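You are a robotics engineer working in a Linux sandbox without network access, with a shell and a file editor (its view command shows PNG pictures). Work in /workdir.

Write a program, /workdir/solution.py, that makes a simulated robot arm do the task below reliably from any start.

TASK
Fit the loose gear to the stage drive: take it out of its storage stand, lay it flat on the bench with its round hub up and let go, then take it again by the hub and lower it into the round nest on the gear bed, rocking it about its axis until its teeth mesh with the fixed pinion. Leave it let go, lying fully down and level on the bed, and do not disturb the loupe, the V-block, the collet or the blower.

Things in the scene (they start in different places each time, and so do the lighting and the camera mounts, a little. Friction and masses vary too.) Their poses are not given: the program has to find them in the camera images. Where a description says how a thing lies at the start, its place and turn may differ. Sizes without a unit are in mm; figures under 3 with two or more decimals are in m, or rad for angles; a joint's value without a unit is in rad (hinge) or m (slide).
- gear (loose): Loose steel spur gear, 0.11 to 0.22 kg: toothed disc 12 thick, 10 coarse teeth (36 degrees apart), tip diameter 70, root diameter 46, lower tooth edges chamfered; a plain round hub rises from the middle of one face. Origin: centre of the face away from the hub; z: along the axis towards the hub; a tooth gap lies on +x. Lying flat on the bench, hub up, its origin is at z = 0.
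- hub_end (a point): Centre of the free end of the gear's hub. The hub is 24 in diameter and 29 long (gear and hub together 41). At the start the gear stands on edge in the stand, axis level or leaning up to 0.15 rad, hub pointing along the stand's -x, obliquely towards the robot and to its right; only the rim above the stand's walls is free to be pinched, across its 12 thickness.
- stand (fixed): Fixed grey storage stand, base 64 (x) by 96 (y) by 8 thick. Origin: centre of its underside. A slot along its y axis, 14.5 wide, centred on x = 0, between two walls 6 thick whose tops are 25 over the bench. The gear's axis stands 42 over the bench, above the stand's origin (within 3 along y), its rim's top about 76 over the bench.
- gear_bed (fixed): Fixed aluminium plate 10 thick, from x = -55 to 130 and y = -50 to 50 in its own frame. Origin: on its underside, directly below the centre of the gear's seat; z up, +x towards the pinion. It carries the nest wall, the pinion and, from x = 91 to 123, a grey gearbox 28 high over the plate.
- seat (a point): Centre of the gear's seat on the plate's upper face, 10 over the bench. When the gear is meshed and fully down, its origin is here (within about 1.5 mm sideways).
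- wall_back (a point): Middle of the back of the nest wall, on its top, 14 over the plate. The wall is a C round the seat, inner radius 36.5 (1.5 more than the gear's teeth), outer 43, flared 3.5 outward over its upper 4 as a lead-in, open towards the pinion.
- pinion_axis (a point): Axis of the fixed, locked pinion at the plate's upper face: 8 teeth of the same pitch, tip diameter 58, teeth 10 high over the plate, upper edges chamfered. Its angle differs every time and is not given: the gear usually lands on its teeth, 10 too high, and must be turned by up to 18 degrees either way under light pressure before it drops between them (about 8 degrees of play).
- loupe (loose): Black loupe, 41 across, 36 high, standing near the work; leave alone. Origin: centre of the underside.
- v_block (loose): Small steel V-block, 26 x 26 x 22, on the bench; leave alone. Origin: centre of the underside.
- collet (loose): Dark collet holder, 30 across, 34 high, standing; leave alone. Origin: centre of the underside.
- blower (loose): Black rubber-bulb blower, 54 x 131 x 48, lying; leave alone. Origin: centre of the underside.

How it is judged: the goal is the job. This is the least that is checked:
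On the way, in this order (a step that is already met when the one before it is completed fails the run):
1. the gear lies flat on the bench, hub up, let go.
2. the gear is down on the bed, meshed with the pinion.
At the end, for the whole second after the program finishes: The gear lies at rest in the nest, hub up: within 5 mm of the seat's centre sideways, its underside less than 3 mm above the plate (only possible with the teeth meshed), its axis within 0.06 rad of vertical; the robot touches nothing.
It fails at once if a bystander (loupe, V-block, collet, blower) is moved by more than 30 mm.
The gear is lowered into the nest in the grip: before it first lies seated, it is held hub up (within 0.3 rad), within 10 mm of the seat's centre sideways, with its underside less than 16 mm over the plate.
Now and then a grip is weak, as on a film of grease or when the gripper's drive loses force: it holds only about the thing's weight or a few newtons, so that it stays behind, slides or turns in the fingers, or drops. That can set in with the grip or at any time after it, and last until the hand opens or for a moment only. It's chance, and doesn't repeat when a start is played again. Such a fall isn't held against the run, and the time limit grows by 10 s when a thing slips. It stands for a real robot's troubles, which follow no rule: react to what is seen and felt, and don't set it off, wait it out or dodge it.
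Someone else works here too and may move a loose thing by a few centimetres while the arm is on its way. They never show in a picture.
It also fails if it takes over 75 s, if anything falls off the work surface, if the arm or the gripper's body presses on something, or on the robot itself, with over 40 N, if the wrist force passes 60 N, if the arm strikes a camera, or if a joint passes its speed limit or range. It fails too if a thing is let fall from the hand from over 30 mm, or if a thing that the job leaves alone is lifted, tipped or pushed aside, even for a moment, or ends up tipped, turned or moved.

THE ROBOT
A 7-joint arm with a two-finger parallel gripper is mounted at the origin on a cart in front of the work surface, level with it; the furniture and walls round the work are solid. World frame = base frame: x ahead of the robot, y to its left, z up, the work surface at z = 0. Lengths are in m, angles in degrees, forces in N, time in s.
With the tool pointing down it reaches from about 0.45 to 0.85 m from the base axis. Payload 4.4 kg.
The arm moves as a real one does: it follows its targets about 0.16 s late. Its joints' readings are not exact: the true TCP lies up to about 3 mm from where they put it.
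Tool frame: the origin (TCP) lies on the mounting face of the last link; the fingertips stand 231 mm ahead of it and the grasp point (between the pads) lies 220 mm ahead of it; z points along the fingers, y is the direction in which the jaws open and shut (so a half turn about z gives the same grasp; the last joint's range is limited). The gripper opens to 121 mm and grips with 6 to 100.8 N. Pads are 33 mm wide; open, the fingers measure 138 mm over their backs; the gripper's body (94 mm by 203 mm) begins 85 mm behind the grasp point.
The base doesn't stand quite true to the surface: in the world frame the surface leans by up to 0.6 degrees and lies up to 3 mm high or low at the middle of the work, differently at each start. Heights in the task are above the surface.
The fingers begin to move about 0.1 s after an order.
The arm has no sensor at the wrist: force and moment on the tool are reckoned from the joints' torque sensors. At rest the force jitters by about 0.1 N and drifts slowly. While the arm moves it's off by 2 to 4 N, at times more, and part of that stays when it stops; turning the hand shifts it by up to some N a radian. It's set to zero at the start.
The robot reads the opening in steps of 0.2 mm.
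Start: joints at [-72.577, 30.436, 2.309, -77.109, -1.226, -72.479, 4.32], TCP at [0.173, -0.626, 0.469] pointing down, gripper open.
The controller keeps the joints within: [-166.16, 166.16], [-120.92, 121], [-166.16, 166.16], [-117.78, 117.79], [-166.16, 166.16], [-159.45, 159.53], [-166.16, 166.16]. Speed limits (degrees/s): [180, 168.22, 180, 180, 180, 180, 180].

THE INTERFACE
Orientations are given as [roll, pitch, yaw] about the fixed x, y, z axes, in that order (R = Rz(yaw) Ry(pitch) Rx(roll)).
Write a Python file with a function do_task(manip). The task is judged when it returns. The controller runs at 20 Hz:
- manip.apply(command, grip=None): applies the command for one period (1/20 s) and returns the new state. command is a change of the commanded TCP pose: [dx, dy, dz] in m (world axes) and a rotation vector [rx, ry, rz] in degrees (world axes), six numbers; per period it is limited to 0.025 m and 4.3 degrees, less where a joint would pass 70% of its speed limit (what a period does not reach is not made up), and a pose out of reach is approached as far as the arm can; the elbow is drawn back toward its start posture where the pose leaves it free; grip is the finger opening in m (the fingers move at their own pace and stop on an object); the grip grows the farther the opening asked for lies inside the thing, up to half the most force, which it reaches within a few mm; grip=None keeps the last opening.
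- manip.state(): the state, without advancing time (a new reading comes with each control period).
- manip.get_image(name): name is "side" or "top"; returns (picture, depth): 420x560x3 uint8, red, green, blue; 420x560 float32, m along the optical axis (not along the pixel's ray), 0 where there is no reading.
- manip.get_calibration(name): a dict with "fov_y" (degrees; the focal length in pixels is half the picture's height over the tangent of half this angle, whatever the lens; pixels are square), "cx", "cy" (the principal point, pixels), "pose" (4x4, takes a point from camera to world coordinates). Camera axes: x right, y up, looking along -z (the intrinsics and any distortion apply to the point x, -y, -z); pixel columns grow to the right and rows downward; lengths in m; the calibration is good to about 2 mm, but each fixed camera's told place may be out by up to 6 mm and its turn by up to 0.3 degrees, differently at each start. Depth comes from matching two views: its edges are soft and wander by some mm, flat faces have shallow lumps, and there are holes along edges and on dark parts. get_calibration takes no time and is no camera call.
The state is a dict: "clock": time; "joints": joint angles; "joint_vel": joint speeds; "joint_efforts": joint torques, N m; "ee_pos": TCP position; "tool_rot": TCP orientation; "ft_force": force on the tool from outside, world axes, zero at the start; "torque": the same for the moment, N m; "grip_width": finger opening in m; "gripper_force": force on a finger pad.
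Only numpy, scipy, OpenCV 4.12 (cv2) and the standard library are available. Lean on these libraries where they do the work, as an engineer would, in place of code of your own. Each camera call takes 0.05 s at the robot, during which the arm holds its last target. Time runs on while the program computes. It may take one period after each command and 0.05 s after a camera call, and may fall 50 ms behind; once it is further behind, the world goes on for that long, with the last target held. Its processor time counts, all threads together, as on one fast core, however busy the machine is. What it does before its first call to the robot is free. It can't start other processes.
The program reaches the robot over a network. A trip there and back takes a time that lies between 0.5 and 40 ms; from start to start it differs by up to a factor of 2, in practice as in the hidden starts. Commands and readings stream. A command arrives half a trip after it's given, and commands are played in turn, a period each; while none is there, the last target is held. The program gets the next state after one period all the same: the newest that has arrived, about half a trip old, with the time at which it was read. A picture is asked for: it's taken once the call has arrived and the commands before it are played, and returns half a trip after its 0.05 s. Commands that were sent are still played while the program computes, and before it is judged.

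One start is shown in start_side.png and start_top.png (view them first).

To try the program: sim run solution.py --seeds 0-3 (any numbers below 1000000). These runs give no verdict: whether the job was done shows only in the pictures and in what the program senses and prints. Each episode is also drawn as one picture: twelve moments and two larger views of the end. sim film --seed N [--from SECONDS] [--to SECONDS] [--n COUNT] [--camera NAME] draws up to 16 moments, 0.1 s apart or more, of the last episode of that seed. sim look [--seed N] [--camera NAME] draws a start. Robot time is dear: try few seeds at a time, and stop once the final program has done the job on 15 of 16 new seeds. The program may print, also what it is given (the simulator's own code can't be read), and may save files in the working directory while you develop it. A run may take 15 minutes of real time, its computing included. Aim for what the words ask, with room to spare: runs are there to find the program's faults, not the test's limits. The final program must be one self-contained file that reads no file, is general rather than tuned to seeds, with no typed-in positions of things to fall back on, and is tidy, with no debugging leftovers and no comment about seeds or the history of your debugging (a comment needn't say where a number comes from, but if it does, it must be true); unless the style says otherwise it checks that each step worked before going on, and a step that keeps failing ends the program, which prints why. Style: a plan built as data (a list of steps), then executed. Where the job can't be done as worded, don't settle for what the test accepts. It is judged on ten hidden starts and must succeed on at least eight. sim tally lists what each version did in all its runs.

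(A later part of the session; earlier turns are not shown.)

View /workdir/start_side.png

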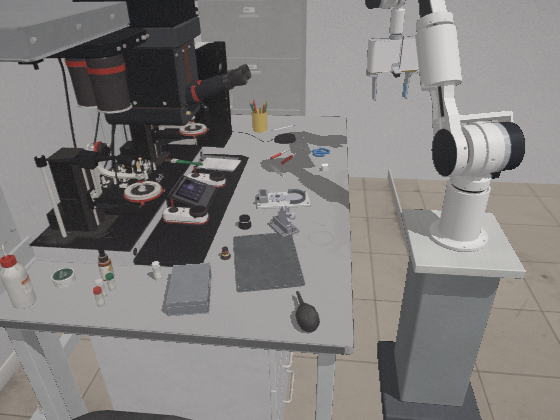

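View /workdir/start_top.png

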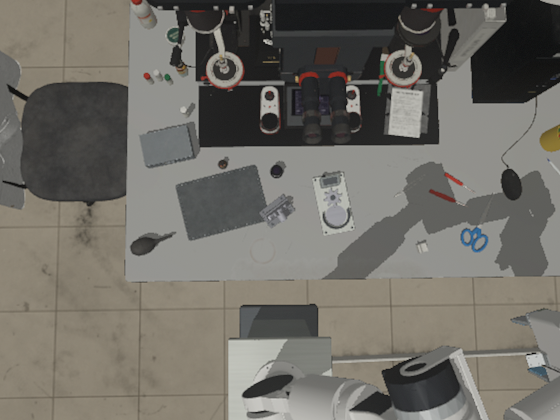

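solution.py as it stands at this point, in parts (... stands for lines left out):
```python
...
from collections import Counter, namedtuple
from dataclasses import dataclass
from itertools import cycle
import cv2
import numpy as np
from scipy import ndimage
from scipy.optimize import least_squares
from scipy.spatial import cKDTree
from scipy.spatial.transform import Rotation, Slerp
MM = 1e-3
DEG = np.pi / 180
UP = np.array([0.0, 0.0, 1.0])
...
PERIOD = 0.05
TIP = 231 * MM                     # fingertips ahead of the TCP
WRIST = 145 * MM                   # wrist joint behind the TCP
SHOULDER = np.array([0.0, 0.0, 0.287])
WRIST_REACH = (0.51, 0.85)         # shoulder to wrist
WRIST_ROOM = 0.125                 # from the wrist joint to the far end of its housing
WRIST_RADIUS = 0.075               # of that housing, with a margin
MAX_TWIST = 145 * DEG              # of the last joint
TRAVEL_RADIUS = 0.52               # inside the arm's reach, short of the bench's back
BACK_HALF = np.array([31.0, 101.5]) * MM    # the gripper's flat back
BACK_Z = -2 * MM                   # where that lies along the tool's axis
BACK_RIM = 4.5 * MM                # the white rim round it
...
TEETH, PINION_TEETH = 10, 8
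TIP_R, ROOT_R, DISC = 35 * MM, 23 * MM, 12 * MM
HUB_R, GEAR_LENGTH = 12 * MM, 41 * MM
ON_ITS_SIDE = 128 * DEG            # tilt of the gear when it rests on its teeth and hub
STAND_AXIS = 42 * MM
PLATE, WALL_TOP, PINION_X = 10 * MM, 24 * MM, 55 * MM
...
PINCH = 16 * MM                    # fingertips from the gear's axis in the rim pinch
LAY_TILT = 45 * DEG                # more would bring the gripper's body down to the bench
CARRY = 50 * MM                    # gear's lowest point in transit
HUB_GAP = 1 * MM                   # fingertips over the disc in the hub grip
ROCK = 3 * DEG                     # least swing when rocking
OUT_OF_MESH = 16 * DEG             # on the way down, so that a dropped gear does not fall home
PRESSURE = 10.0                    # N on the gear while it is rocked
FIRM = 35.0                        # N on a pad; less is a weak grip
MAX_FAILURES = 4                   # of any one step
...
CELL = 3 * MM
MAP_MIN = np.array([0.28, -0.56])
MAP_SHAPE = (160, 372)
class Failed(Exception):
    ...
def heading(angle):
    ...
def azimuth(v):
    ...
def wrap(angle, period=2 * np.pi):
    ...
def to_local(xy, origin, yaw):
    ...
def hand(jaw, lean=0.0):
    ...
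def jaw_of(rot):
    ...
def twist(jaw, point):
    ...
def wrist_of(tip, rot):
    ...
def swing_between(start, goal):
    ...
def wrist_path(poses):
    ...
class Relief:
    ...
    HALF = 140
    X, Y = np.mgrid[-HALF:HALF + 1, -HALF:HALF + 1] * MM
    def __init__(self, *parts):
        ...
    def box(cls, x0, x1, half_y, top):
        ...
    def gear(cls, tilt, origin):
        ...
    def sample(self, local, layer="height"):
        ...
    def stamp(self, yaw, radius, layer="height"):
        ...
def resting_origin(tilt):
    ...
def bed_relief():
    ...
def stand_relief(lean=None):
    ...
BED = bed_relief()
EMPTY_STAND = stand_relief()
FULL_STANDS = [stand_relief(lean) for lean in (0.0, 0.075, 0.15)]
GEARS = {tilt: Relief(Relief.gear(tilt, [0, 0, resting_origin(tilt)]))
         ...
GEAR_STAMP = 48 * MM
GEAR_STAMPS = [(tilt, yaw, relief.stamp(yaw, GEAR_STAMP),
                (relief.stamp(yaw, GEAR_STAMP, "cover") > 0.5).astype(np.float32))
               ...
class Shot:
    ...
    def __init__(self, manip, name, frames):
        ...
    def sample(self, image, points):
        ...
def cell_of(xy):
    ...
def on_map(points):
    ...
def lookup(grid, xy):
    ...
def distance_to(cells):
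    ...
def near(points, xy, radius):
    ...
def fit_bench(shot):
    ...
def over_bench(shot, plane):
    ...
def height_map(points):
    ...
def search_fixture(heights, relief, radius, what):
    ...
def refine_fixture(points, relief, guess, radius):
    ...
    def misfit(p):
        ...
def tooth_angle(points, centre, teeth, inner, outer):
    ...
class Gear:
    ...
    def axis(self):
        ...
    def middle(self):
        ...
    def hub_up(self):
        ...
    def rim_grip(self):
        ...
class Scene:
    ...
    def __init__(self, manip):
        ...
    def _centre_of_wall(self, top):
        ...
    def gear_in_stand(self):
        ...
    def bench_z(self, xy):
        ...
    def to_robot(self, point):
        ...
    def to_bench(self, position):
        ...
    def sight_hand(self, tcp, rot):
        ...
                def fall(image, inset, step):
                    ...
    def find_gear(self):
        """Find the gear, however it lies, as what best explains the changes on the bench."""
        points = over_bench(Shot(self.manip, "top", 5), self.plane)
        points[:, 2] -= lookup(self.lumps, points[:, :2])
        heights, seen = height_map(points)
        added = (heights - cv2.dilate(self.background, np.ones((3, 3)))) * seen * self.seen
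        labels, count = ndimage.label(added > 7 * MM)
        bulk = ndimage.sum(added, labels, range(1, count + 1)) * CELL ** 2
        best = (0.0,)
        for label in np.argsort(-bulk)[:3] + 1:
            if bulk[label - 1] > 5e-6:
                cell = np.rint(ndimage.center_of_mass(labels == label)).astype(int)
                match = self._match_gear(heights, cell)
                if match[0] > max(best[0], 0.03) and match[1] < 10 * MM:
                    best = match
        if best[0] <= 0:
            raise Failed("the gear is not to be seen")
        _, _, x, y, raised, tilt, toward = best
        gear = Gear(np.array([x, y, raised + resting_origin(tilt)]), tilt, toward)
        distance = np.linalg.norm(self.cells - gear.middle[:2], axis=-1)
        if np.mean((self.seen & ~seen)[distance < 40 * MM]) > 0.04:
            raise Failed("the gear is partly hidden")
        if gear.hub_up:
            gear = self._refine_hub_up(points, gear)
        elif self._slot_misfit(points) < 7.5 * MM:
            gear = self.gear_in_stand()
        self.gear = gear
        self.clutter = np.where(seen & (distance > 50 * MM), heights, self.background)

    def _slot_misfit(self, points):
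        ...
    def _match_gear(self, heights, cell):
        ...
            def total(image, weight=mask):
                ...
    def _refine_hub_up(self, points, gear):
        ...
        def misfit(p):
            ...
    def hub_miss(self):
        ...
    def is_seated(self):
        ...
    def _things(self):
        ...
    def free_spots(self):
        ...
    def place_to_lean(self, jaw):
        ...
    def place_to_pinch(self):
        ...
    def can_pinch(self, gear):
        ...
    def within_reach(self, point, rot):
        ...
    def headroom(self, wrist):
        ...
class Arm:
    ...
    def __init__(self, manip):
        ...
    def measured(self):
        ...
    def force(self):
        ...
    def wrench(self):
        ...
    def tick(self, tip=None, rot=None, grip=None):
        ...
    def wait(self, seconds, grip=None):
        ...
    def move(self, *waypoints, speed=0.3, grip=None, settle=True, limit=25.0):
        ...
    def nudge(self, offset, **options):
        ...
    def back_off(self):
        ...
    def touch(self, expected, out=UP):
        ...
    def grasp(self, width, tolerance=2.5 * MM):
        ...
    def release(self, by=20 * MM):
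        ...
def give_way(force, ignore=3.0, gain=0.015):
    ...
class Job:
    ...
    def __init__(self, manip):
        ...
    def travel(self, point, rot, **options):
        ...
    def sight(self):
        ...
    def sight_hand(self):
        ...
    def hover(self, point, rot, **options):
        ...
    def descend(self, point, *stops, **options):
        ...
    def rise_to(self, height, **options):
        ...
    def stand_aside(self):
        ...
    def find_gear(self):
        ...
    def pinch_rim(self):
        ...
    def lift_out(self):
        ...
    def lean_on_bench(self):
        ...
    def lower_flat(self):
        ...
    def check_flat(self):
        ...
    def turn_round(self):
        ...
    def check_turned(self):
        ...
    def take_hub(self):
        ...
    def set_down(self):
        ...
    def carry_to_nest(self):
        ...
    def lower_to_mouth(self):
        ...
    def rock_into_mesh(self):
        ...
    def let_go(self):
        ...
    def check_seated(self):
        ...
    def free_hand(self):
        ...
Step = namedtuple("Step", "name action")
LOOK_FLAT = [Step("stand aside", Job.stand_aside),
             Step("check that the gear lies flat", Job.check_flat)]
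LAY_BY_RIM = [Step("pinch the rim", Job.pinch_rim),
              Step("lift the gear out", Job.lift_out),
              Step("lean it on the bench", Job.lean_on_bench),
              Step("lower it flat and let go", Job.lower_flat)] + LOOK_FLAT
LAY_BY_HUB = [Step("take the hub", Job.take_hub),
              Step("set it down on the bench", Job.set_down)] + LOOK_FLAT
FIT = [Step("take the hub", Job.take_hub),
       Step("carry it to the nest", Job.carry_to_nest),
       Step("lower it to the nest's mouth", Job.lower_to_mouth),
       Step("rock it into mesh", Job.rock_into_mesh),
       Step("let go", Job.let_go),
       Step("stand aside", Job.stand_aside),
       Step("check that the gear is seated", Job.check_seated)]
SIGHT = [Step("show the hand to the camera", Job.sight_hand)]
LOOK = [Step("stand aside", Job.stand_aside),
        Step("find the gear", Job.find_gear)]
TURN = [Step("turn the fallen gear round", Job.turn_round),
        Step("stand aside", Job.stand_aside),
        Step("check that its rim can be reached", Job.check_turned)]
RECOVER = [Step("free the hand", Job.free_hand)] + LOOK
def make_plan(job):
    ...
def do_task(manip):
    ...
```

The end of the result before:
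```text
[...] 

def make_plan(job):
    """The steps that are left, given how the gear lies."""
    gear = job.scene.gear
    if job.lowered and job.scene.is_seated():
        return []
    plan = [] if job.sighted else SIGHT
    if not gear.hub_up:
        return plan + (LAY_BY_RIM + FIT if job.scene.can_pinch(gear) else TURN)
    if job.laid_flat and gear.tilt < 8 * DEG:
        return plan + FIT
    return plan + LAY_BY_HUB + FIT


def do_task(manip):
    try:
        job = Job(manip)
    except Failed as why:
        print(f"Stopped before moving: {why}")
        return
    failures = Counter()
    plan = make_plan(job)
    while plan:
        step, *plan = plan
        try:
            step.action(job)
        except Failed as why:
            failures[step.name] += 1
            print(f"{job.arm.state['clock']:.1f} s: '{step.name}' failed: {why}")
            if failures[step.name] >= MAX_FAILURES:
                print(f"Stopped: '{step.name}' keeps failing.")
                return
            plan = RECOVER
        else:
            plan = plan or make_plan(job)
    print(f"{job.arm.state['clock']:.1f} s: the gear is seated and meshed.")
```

```bash
cd /workdir; sed -i 's/np.array(\[x, y, raised + resting_origin(tilt)\])/np.array([x, y, max(raised, 0.0) + resting_origin(tilt)])/' solution.py; awk 'length>100' solution.py; grep -n -i -e dbg -e seed solution.py; sed -n 300,580p solution.py; sim run solution.py --seeds 100-107 | grep -v drawn
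```

```text
    n = int(radius / CELL)
    padded = np.pad(heights, n)
    best = (np.inf,)
    for yaw in np.arange(0, 360, 10) * DEG:
        stamp = relief.stamp(yaw, radius)
        misfit = cv2.matchTemplate(padded, stamp, cv2.TM_SQDIFF) / np.sum(stamp ** 2)
        cell = np.unravel_index(misfit.argmin(), misfit.shape)
        best = min(best, (misfit[cell], *(MAP_MIN + np.multiply(cell, CELL)), yaw))
    if best[0] > 0.6:
        raise Failed(f"the {what} is not in the picture")
    return np.array(best[1:])


def refine_fixture(points, relief, guess, radius):
    """Least-squares (x, y, yaw) of a fixture, and the misfit."""
    points = near(points, guess[:2], radius)

    def misfit(p):
        return (points[:, 2] - p[3] - relief.sample(to_local(points[:, :2], p[:2], p[2]))) / MM

    fit = least_squares(misfit, [*guess, 0.0], loss="soft_l1", f_scale=3.0,
                        x_scale=[MM, MM, DEG, MM], xtol=1e-5, max_nfev=15)
    return fit.x[:3], fit.cost


def tooth_angle(points, centre, teeth, inner, outer):
    """Heading of one tooth of a gear that lies flat."""
    offset = points[:, :2] - centre
    r = np.hypot(*offset.T)
    ring = (r > inner) & (r < outer)
    turn = azimuth(offset[ring].T)
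    design = np.c_[np.cos(teeth * turn), np.sin(teeth * turn), np.ones(len(turn)),
                   r[ring], offset[ring]]
    return azimuth(np.linalg.lstsq(design, points[ring, 2], rcond=None)[0]) / teeth


@dataclass
class Gear:
    origin: np.ndarray             # x, y, height over the bench
    tilt: float                    # of its axis from straight up
    toward: float                  # heading that the axis is tipped towards
    tooth: float = 0.0             # heading of a tooth, if it lies hub up
    flat_on_bench: bool = False
    in_stand: bool = False

    @property
    def axis(self):
        return np.sin(self.tilt) * heading(self.toward) + np.cos(self.tilt) * UP

    @property
    def middle(self):
        """Centre of the toothed disc."""
        return self.origin + DISC / 2 * self.axis

    @property
    def hub_up(self):
        return self.tilt < 45 * DEG

    def rim_grip(self):
        """Fingertips' place, jaws' heading and lean for pinching the top of the rim."""
        jaw, lean = wrap(self.toward + np.pi), np.pi / 2 - self.tilt
        return self.middle - PINCH * hand(jaw, lean).apply(UP), jaw, lean


class Scene:
    """What is known of the bench: the fixtures, the clutter and the gear."""

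    def __init__(self, manip):
        self.manip = manip
        self.shift = np.zeros(3)   # from the top camera's world to the arm's
        self.felt = 0.0            # correction to the bench's height, found by touch
        top, side = Shot(manip, "top", 6), Shot(manip, "side", 3)
        self.camera = top.pose[:3, 3]
        self.plane, self.side_plane = fit_bench(top), fit_bench(side)
        points = over_bench(top, self.plane)
        heights, self.seen = height_map(points)

        bed = search_fixture(heights, BED, 135 * MM, "gear bed")
        self.bed, _ = refine_fixture(points, BED, bed, 140 * MM)
        self.bed[:2] = self._centre_of_wall(top)
        self.seat = self.bed[:2]
        self.pinion_tooth = tooth_angle(
            points, self.seat + PINION_X * heading(self.bed[2])[:2], PINION_TEETH,
            18 * MM, 29 * MM)
        side_bed, _ = refine_fixture(over_bench(side, self.side_plane), BED, self.bed, 140 * MM)
        self.side_shift = self.seat - side_bed[:2]

        stand = search_fixture(heights, FULL_STANDS[1], 55 * MM, "stand with the gear")
        self.stand, _ = min((refine_fixture(points, relief, stand, 62 * MM)
                             for relief in FULL_STANDS), key=lambda fit: fit[1])
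        self.gear = self.gear_in_stand()

        self.cells = np.stack(np.indices(MAP_SHAPE), -1) * CELL + MAP_MIN
        in_stand = to_local(self.cells, self.stand[:2], self.stand[2])
        in_bed = to_local(self.cells, self.seat, self.bed[2])
        at_stand = np.all(abs(in_stand) < [50 * MM, 56 * MM], axis=-1)
        # The depth's lumps stay put from picture to picture, so they can be taken off.
        lumps = heights - BED.sample(in_bed)
        level = (self.seen & ~at_stand & (abs(lumps) < 5 * MM)).astype(float)
        self.lumps = (ndimage.gaussian_filter(lumps * level, 3)
                      / (ndimage.gaussian_filter(level, 3) + 0.01))
        self.background = np.where(at_stand, EMPTY_STAND.sample(in_stand), heights - self.lumps)
        self.fixtures = at_stand | (BED.sample(in_bed, "cover") > 0.002)
        self.clutter = self.background
        high = np.vstack([top.points, side.points])
        self.overhead = cKDTree(high[(high[:, 2] > 0.15) & (high[:, 0] > 0.5)][::6])

    def _centre_of_wall(self, top):
        """The seat's centre from the dark wall, which the picture shows sharper than depth."""
        turns = self.bed[2] + np.linspace(85, 275, 60) * DEG
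        out = np.c_[np.cos(turns), np.sin(turns)]
        radii = np.arange(31, 49, 0.25) * MM
        xy = self.bed[:2] + out[:, None] * radii[:, None]
        height = np.full(xy.shape[:2], self.bench_z(self.bed[:2]) + WALL_TOP - 5 * MM)
        grey = top.sample(top.grey, np.dstack([xy, height]))
        darkest, lightest = grey.min(1, keepdims=True), grey.max(1, keepdims=True)
        weight = np.maximum(0.6 * darkest + 0.4 * lightest - grey, 1e-6)
        middle = weight @ radii / weight.sum(1)
        circle = np.linalg.lstsq(np.c_[out, np.ones(len(out))], middle, rcond=None)[0]
        return self.bed[:2] + circle[:2]

    def gear_in_stand(self):
        origin = np.r_[self.stand[:2], STAND_AXIS] + DISC / 2 * heading(self.stand[2])
        return Gear(origin, np.pi / 2, wrap(self.stand[2] + np.pi), in_stand=True)

    def bench_z(self, xy):
        return xy @ self.plane[:2] + self.plane[2]

    def to_robot(self, point):
        return point + self.shift + (self.bench_z(point[:2]) + self.felt) * UP

    def to_bench(self, position):
        point = position - self.shift
        return point - (self.bench_z(point[:2]) + self.felt) * UP

    def sight_hand(self, tcp, rot):
        """Shift from the top camera to the arm, by the white rim round the gripper's back.

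        None if the wrist hides too much of it.
        """
        top = Shot(self.manip, "top", 2)
        local = rot.inv().apply(top.points[top.points[:, 2] > tcp[2] - 30 * MM] - tcp)
        on_back = np.all(abs(local) < [*(BACK_HALF - 12 * MM), 20 * MM], axis=1)
        if on_back.sum() < 40:
            return None
        depth = np.median(local[on_back, 2])
        over = np.where(top.valid, top.cloud[..., 2] - tcp[2] + depth, -1.0)
        hidden = cv2.dilate((over > 25 * MM).astype(np.float32), np.ones((3, 3)))
        raised = (over > -15 * MM).astype(np.float32)
        brightness = np.log(top.grey + 1)
        slides = np.arange(-22, 22.1, 0.25) * MM
        found = np.zeros(2)
        for axis in (0, 1, 0):     # long edges, ends, long edges again
            across, along = rot.apply(np.eye(3)[[axis, 1 - axis]])
            span = np.arange(-1, 1, 0.04) * (BACK_HALF[1 - axis] - 14 * MM) + found[1 - axis]
            score = np.zeros(len(slides))
            for sign in (-1, 1):
                edge = (tcp + depth * rot.apply(UP) + span[:, None] * along
                        + (slides + sign * BACK_HALF[axis])[:, None, None] * across)

                def fall(image, inset, step):
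                    inner, outer = (top.sample(image, edge - sign * d * across)
                                    for d in (inset + step, inset - step))
                    return inner - outer

                outline = fall(brightness, 0, 1.5 * MM)
                inline = -fall(brightness, BACK_RIM, 1.5 * MM)
                votes = (outline / (abs(outline) + 0.3) + inline / (abs(inline) + 0.3)
                         + 0.3 * fall(raised, 0, 5 * MM))
                score += np.mean(votes * (top.sample(hidden, edge) == 0), axis=1)
            score = ndimage.gaussian_filter1d(score, 2)
            if score.max() * np.ptp(span) < 15 * MM:    # too little clear edge
                return None
            found[axis] = slides[score.argmax()]
        return -rot.apply([*found, depth - BACK_Z])

    def find_gear(self):
        """Find the gear, however it lies, as what best explains the changes on the bench."""
        points = over_bench(Shot(self.manip, "top", 5), self.plane)
        points[:, 2] -= lookup(self.lumps, points[:, :2])
        heights, seen = height_map(points)
        added = (heights - cv2.dilate(self.background, np.ones((3, 3)))) * seen * self.seen
        labels, count = ndimage.label(added > 7 * MM)
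        bulk = ndimage.sum(added, labels, range(1, count + 1)) * CELL ** 2
        best = (0.0,)
        for label in np.argsort(-bulk)[:3] + 1:
            if bulk[label - 1] > 5e-6:
                cell = np.rint(ndimage.center_of_mass(labels == label)).astype(int)
                match = self._match_gear(heights, cell)
                if match[0] > max(best[0], 0.03) and match[1] < 10 * MM:
                    best = match
        if best[0] <= 0:
            raise Failed("the gear is not to be seen")
        _, _, x, y, raised, tilt, toward = best
        gear = Gear(np.array([x, y, max(raised, 0.0) + resting_origin(tilt)]), tilt, toward)
        distance = np.linalg.norm(self.cells - gear.middle[:2], axis=-1)
        if np.mean((self.seen & ~seen)[distance < 40 * MM]) > 0.04:
            raise Failed("the gear is partly hidden")
        if gear.hub_up:
            gear = self._refine_hub_up(points, gear)
        elif self._slot_misfit(points) < 7.5 * MM:
            gear = self.gear_in_stand()
        self.gear = gear
        self.clutter = np.where(seen & (distance > 50 * MM), heights, self.background)

    def _slot_misfit(self, points):
        """Mean distance in height from a stand with the gear down in its slot."""
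        points = near(points, self.stand[:2], 38 * MM)
        local = to_local(points[:, :2], self.stand[:2], self.stand[2])
        if not len(points):
            return np.inf
        return min(np.mean(abs(points[:, 2] - relief.sample(local))) for relief in FULL_STANDS)

    def _match_gear(self, heights, cell):
        """Best (gain, misfit, x, y, height of its support, tilt, heading) about a cell."""
        roam = 9
        n = int(GEAR_STAMP / CELL) + roam
        now, before = (np.pad(a, n)[cell[0]:cell[0] + 2 * n + 1, cell[1]:cell[1] + 2 * n + 1]
                       .astype(np.float32) for a in (heights, self.background))
        best = (0.0,)
        for tilt, yaw, stamp, mask in GEAR_STAMPS:
            def total(image, weight=mask):
                return cv2.matchTemplate(image, weight, cv2.TM_CCORR)
            shape, area = stamp * mask, mask.sum()
            excess = total(now) - shape.sum()
            raised = np.clip(excess / area, -3 * MM, 30 * MM)
            gain = (total((now - before) ** 2 - now ** 2) + 2 * total(now, shape)
                    - np.sum(shape ** 2) + raised * (2 * excess - raised * area))
            at = np.unravel_index(gain.argmax(), gain.shape)
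            if gain[at] > best[0]:
                misfit = np.sqrt((total((now - before) ** 2)[at] - gain[at]) / area)
                best = (gain[at], misfit, *(MAP_MIN + (cell + at - roam) * CELL),
                        raised[at], tilt, yaw)
        return best

    def _refine_hub_up(self, points, gear):
        flat = GEARS[0.0]
        hub = (gear.origin + 25 * MM * gear.axis)[:2]
        points = near(points, hub, 44 * MM)
        below = lookup(self.background, points[:, :2])

        def misfit(p):
            local = points[:, :2] - p[:2]
            cover = flat.sample(local, "cover")
            model = flat.sample(local) + cover * (p[2] - local @ p[3:]) + (1 - cover) * below
            return (points[:, 2] - model) / MM

        p = least_squares(misfit, [*hub, gear.origin[2], *gear.axis[:2]], loss="soft_l1",
                          f_scale=3.0, x_scale=[MM, MM, MM, 0.03, 0.03], max_nfev=15).x
        tooth = tooth_angle(points, p[:2], TEETH, ROOT_R + 2 * MM, TIP_R)
        tilt = np.arctan(np.hypot(*p[3:]))
        under = np.hypot(*(points[:, :2] - p[:2]).T) < TIP_R
        if tilt < 15 * DEG and p[2] < 5 * MM and np.percentile(below[under], 98) < 5 * MM:
            return Gear(np.r_[p[:2], 0.0], 0.0, 0.0, tooth, flat_on_bench=True)
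        return Gear(p[:3], tilt, azimuth(p[3:]), tooth)

    def hub_miss(self):
        """How far from its last known place the side camera sees the hub."""
        side = Shot(self.manip, "side", 2)
        points = over_bench(side, self.side_plane)
        view = heading(azimuth(side.pose[:2, 3] - self.gear.origin[:2]))[:2]
        expected = self.gear.origin[:2] - self.side_shift + 0.5 * HUB_R * view
        points = near(points, expected, 28 * MM)
        points = points[abs(points[:, 2] - self.gear.origin[2] - 34 * MM) < 10 * MM]
        if len(points) < 10:
            return np.inf
        return np.linalg.norm(np.median(points[:, :2], axis=0) - expected)

    def is_seated(self):
        gear = self.gear
        return (np.linalg.norm(gear.origin[:2] - self.seat) < 6.5 * MM
                and gear.origin[2] < PLATE + 1.5 * MM and gear.tilt < 7.5 * DEG)

    def _things(self):
        return cv2.blur(self.clutter, (3, 3)) > 7 * MM

    def free_spots(self):
        """Places for the gear, best first: their x-y, spare room and cost of getting there."""
        things = self._things()
        spots = self.cells[::3, ::3].reshape(-1, 2)
        spots = spots[abs(np.hypot(*spots.T) - 0.55) < 0.05]
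seed 100: ran (41.02 s, 0.5 s of it while the program computed)
  peaks (forces smoothed over 0.04 s; joint_speed as a share of its limit): {'wrist_N': 14.18, 'joint_speed': 0.44}
  printed:
    39.2 s: the gear is seated and meshed.
seed 101: ran (40.48 s, 0.51 s of it while the program computed)
  peaks (forces smoothed over 0.04 s; joint_speed as a share of its limit): {'wrist_N': 8.75, 'joint_speed': 0.49}
  printed:
    38.7 s: the gear is seated and meshed.
seed 102: ran (39.81 s, 0.53 s of it while the program computed)
  peaks (forces smoothed over 0.04 s; joint_speed as a share of its limit): {'wrist_N': 10.76, 'joint_speed': 0.45}
  printed:
    38.0 s: the gear is seated and meshed.
seed 103: ran (40.75 s, 0.53 s of it while the program computed)
  peaks (forces smoothed over 0.04 s; joint_speed as a share of its limit): {'wrist_N': 10.78, 'joint_speed': 0.39}
  printed:
    38.9 s: the gear is seated and meshed.
seed 104: ran (39.12 s, 0.55 s of it while the program computed)
  peaks (forces smoothed over 0.04 s; joint_speed as a share of its limit): {'wrist_N': 11.66, 'joint_speed': 0.39}
  printed:
    37.3 s: the gear is seated and meshed.
seed 105: ran (43.03 s, 0.53 s of it while the program computed)
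  peaks (forces smoothed over 0.04 s; joint_speed as a share of its limit): {'wrist_N': 16.44, 'joint_speed': 0.35}
  printed:
    41.2 s: the gear is seated and meshed.
seed 106: ran (39.46 s, 0.53 s of it while the program computed)
  peaks (forces smoothed over 0.04 s; joint_speed as a share of its limit): {'wrist_N': 11.33, 'joint_speed': 0.27}
  printed:
    37.6 s: the gear is seated and meshed.
seed 107: ran (41.28 s, 0.53 s of it while the program computed)
  peaks (forces smoothed over 0.04 s; joint_speed as a share of its limit): {'wrist_N': 14.5, 'joint_speed': 0.35}
  printed:
    39.5 s: the gear is seated and meshed.
8 run
```

```bash
cd /workdir; sim run solution.py --seeds 108-115 | grep -v drawn; sim tally | tail -5; python3 - <<'E'
import cv2,glob,numpy as np
o=[]
for s in range(100,116):
    im=cv2.imread(glob.glob('pics/film_*_%d.png'%s)[0])[675:,:600]
    c=cv2.resize(im[150:300,130:500],None,fx=1.3,fy=1.3,interpolation=cv2.INTER_CUBIC);cv2.putText(c,str(s),(5,15),0,.5,(0,0,255));o.append(c)
cv2.imwrite('a.png',np.vstack([np.hstack(o[i:i+4]) for i in range(0,16,4)]))
E
```

View /workdir/a.png

```text
seed 108: ran (40.62 s, 0.53 s of it while the program computed)
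  peaks (forces smoothed over 0.04 s; joint_speed as a share of its limit): {'wrist_N': 12.48, 'joint_speed': 0.47}
  printed:
    38.8 s: the gear is seated and meshed.
seed 109: ran (39.61 s, 0.53 s of it while the program computed)
  peaks (forces smoothed over 0.04 s; joint_speed as a share of its limit): {'wrist_N': 11.44, 'joint_speed': 0.44}
  printed:
    37.8 s: the gear is seated and meshed.
seed 110: ran (42.83 s, 0.51 s of it while the program computed)
  peaks (forces smoothed over 0.04 s; joint_speed as a share of its limit): {'wrist_N': 18.14, 'joint_speed': 0.49}
  printed:
    25.7 s: weak grip (27 N), gripping anew
    41.0 s: the gear is seated and meshed.
seed 111: ran (38.9 s, 0.52 s of it while the program computed)
  peaks (forces smoothed over 0.04 s; joint_speed as a share of its limit): {'wrist_N': 15.52, 'joint_speed': 0.35}
  printed:
    37.1 s: the gear is seated and meshed.
seed 112: ran (38.93 s, 0.53 s of it while the program computed)
  peaks (forces smoothed over 0.04 s; joint_speed as a share of its limit): {'wrist_N': 9.17, 'joint_speed': 0.38}
  printed:
    37.1 s: the gear is seated and meshed.
seed 113: ran (40.28 s, 0.53 s of it while the program computed)
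  peaks (forces smoothed over 0.04 s; joint_speed as a share of its limit): {'wrist_N': 11.21, 'joint_speed': 0.46}
  printed:
    38.5 s: the gear is seated and meshed.
seed 114: ran (39.51 s, 0.52 s of it while the program computed)
  peaks (forces smoothed over 0.04 s; joint_speed as a share of its limit): {'wrist_N': 11.32, 'joint_speed': 0.47}
  printed:
    37.6 s: the gear is seated and meshed.
seed 115: ran (40.04 s, 0.53 s of it while the program computed)
  peaks (forces smoothed over 0.04 s; joint_speed as a share of its limit): {'wrist_N': 15.13, 'joint_speed': 0.44}
  printed:
    38.2 s: the gear is seated and meshed.
8 run
version 23, dev.py: 1 runs, on seeds 23; peak wrist force 9 N, highest fall 0 mm, largest shift of a thing to be left alone 0 mm
version 24, dev.py: 1 runs, on seeds 24; peak wrist force 7 N, highest fall 0 mm, largest shift of a thing to be left alone 0 mm
version 25, dev.py: 1 runs, on seeds 25; peak wrist force 13 N, highest fall 2 mm, largest shift of a thing to be left alone 0 mm
version 26, dev.py: 2 runs, on seeds 23-24; peak wrist force 15 N, highest fall 1 mm, largest shift of a thing to be left alone 0 mm
version 27, solution.py as it stands: 16 runs, on seeds 100-115; peak wrist force 18 N, highest fall 2 mm, largest shift of a thing to be left alone 0 mm
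```

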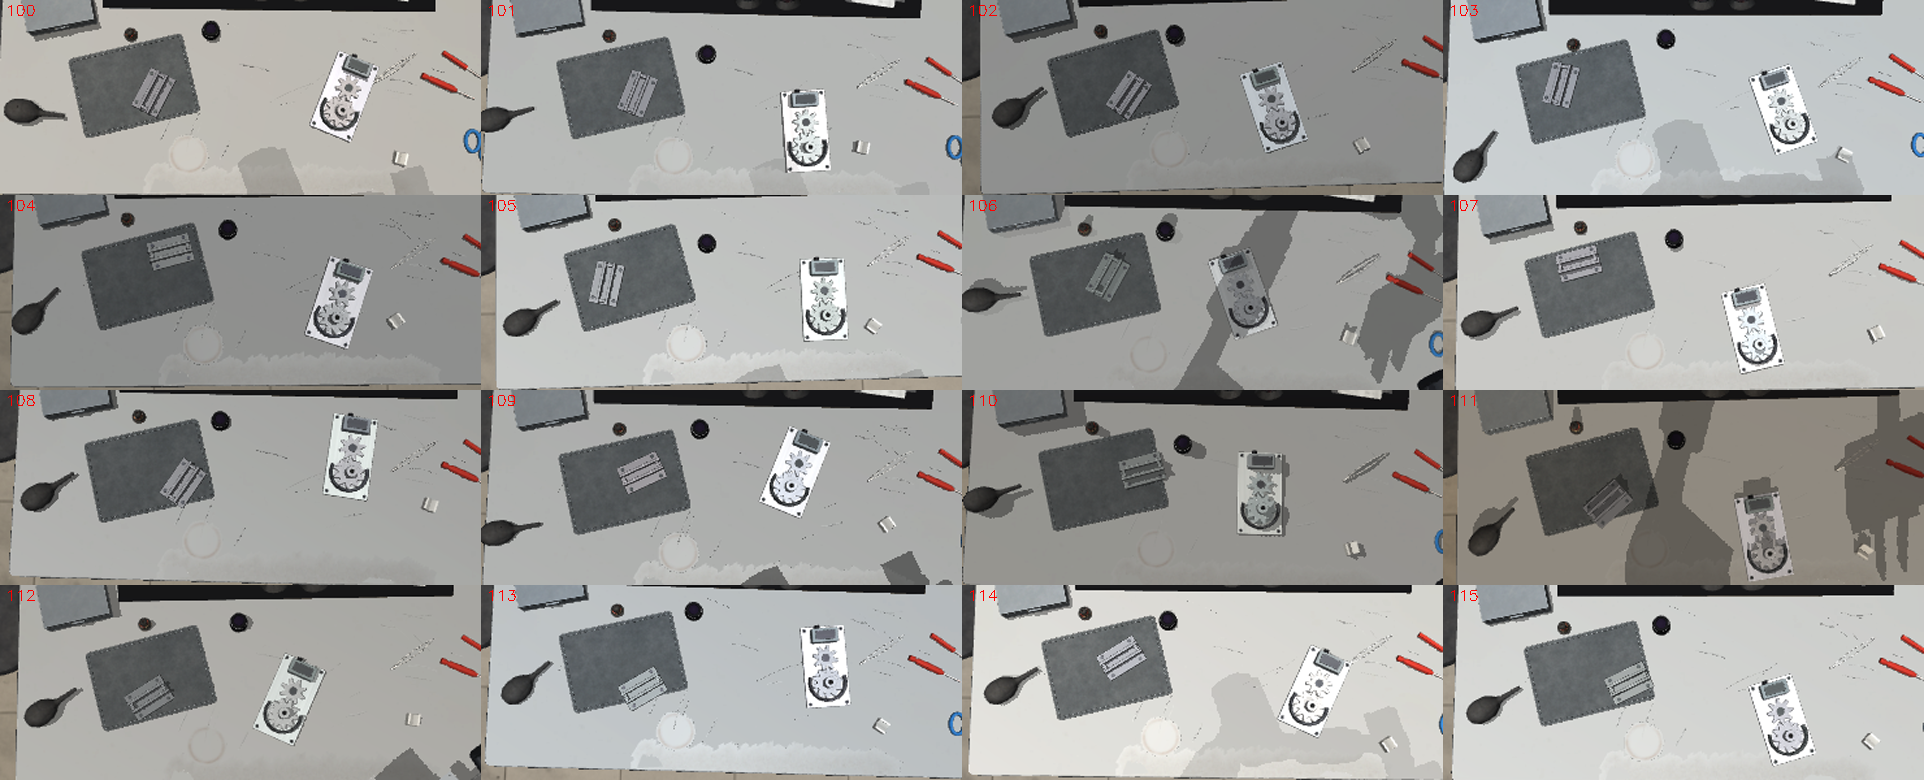

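```bash
cd /workdir; sim tally | cut -c1-170; rm -rf logs data __pycache__; mkdir -p dev; for f in *.py *.sh a.png b.png top.png side.png; do [ $f = solution.py ] || mv $f dev/; done; ls; sim tally | tail -1
```

```text
versions 1-15: 35 runs
version 16, dev.py: 1 runs, on seeds 19; peak wrist force 18 N, highest fall 1 mm, largest shift of a thing to be left alone 0 mm
version 17, dev.py: 1 runs, on seeds 17; peak wrist force 12 N, highest fall 1 mm, largest shift of a thing to be left alone 0 mm
version 18, dev.py: 1 runs, on seeds 18; peak wrist force 13 N, highest fall 24 mm, largest shift of a thing to be left alone 0 mm
version 19, dev.py: 1 runs, on seeds 19; peak wrist force 12 N, highest fall 1 mm, largest shift of a thing to be left alone 0 mm
version 20, dev.py: 1 runs, on seeds 20; peak wrist force 17 N, highest fall 2 mm, largest shift of a thing to be left alone 0 mm
version 21, dev.py: 1 runs, on seeds 21; peak wrist force 9 N, highest fall 1 mm, largest shift of a thing to be left alone 0 mm
version 22, dev.py: 1 runs, on seeds 22; peak wrist force 12 N, highest fall 0 mm, largest shift of a thing to be left alone 0 mm
version 23, dev.py: 1 runs, on seeds 23; peak wrist force 9 N, highest fall 0 mm, largest shift of a thing to be left alone 0 mm
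version 24, dev.py: 1 runs, on seeds 24; peak wrist force 7 N, highest fall 0 mm, largest shift of a thing to be left alone 0 mm
version 25, dev.py: 1 runs, on seeds 25; peak wrist force 13 N, highest fall 2 mm, largest shift of a thing to be left alone 0 mm
version 26, dev.py: 2 runs, on seeds 23-24; peak wrist force 15 N, highest fall 1 mm, largest shift of a thing to be left alone 0 mm
version 27, solution.py as it stands: 16 runs, on seeds 100-115; peak wrist force 18 N, highest fall 2 mm, largest shift of a thing to be left alone 0 mm
dev
pics
solution.py
start_side.png
start_top.png
version 27, solution.py as it stands: 16 runs, on seeds 100-115; peak wrist force 18 N, highest fall 2 mm, largest shift of a thing to be left alone 0 mm
```

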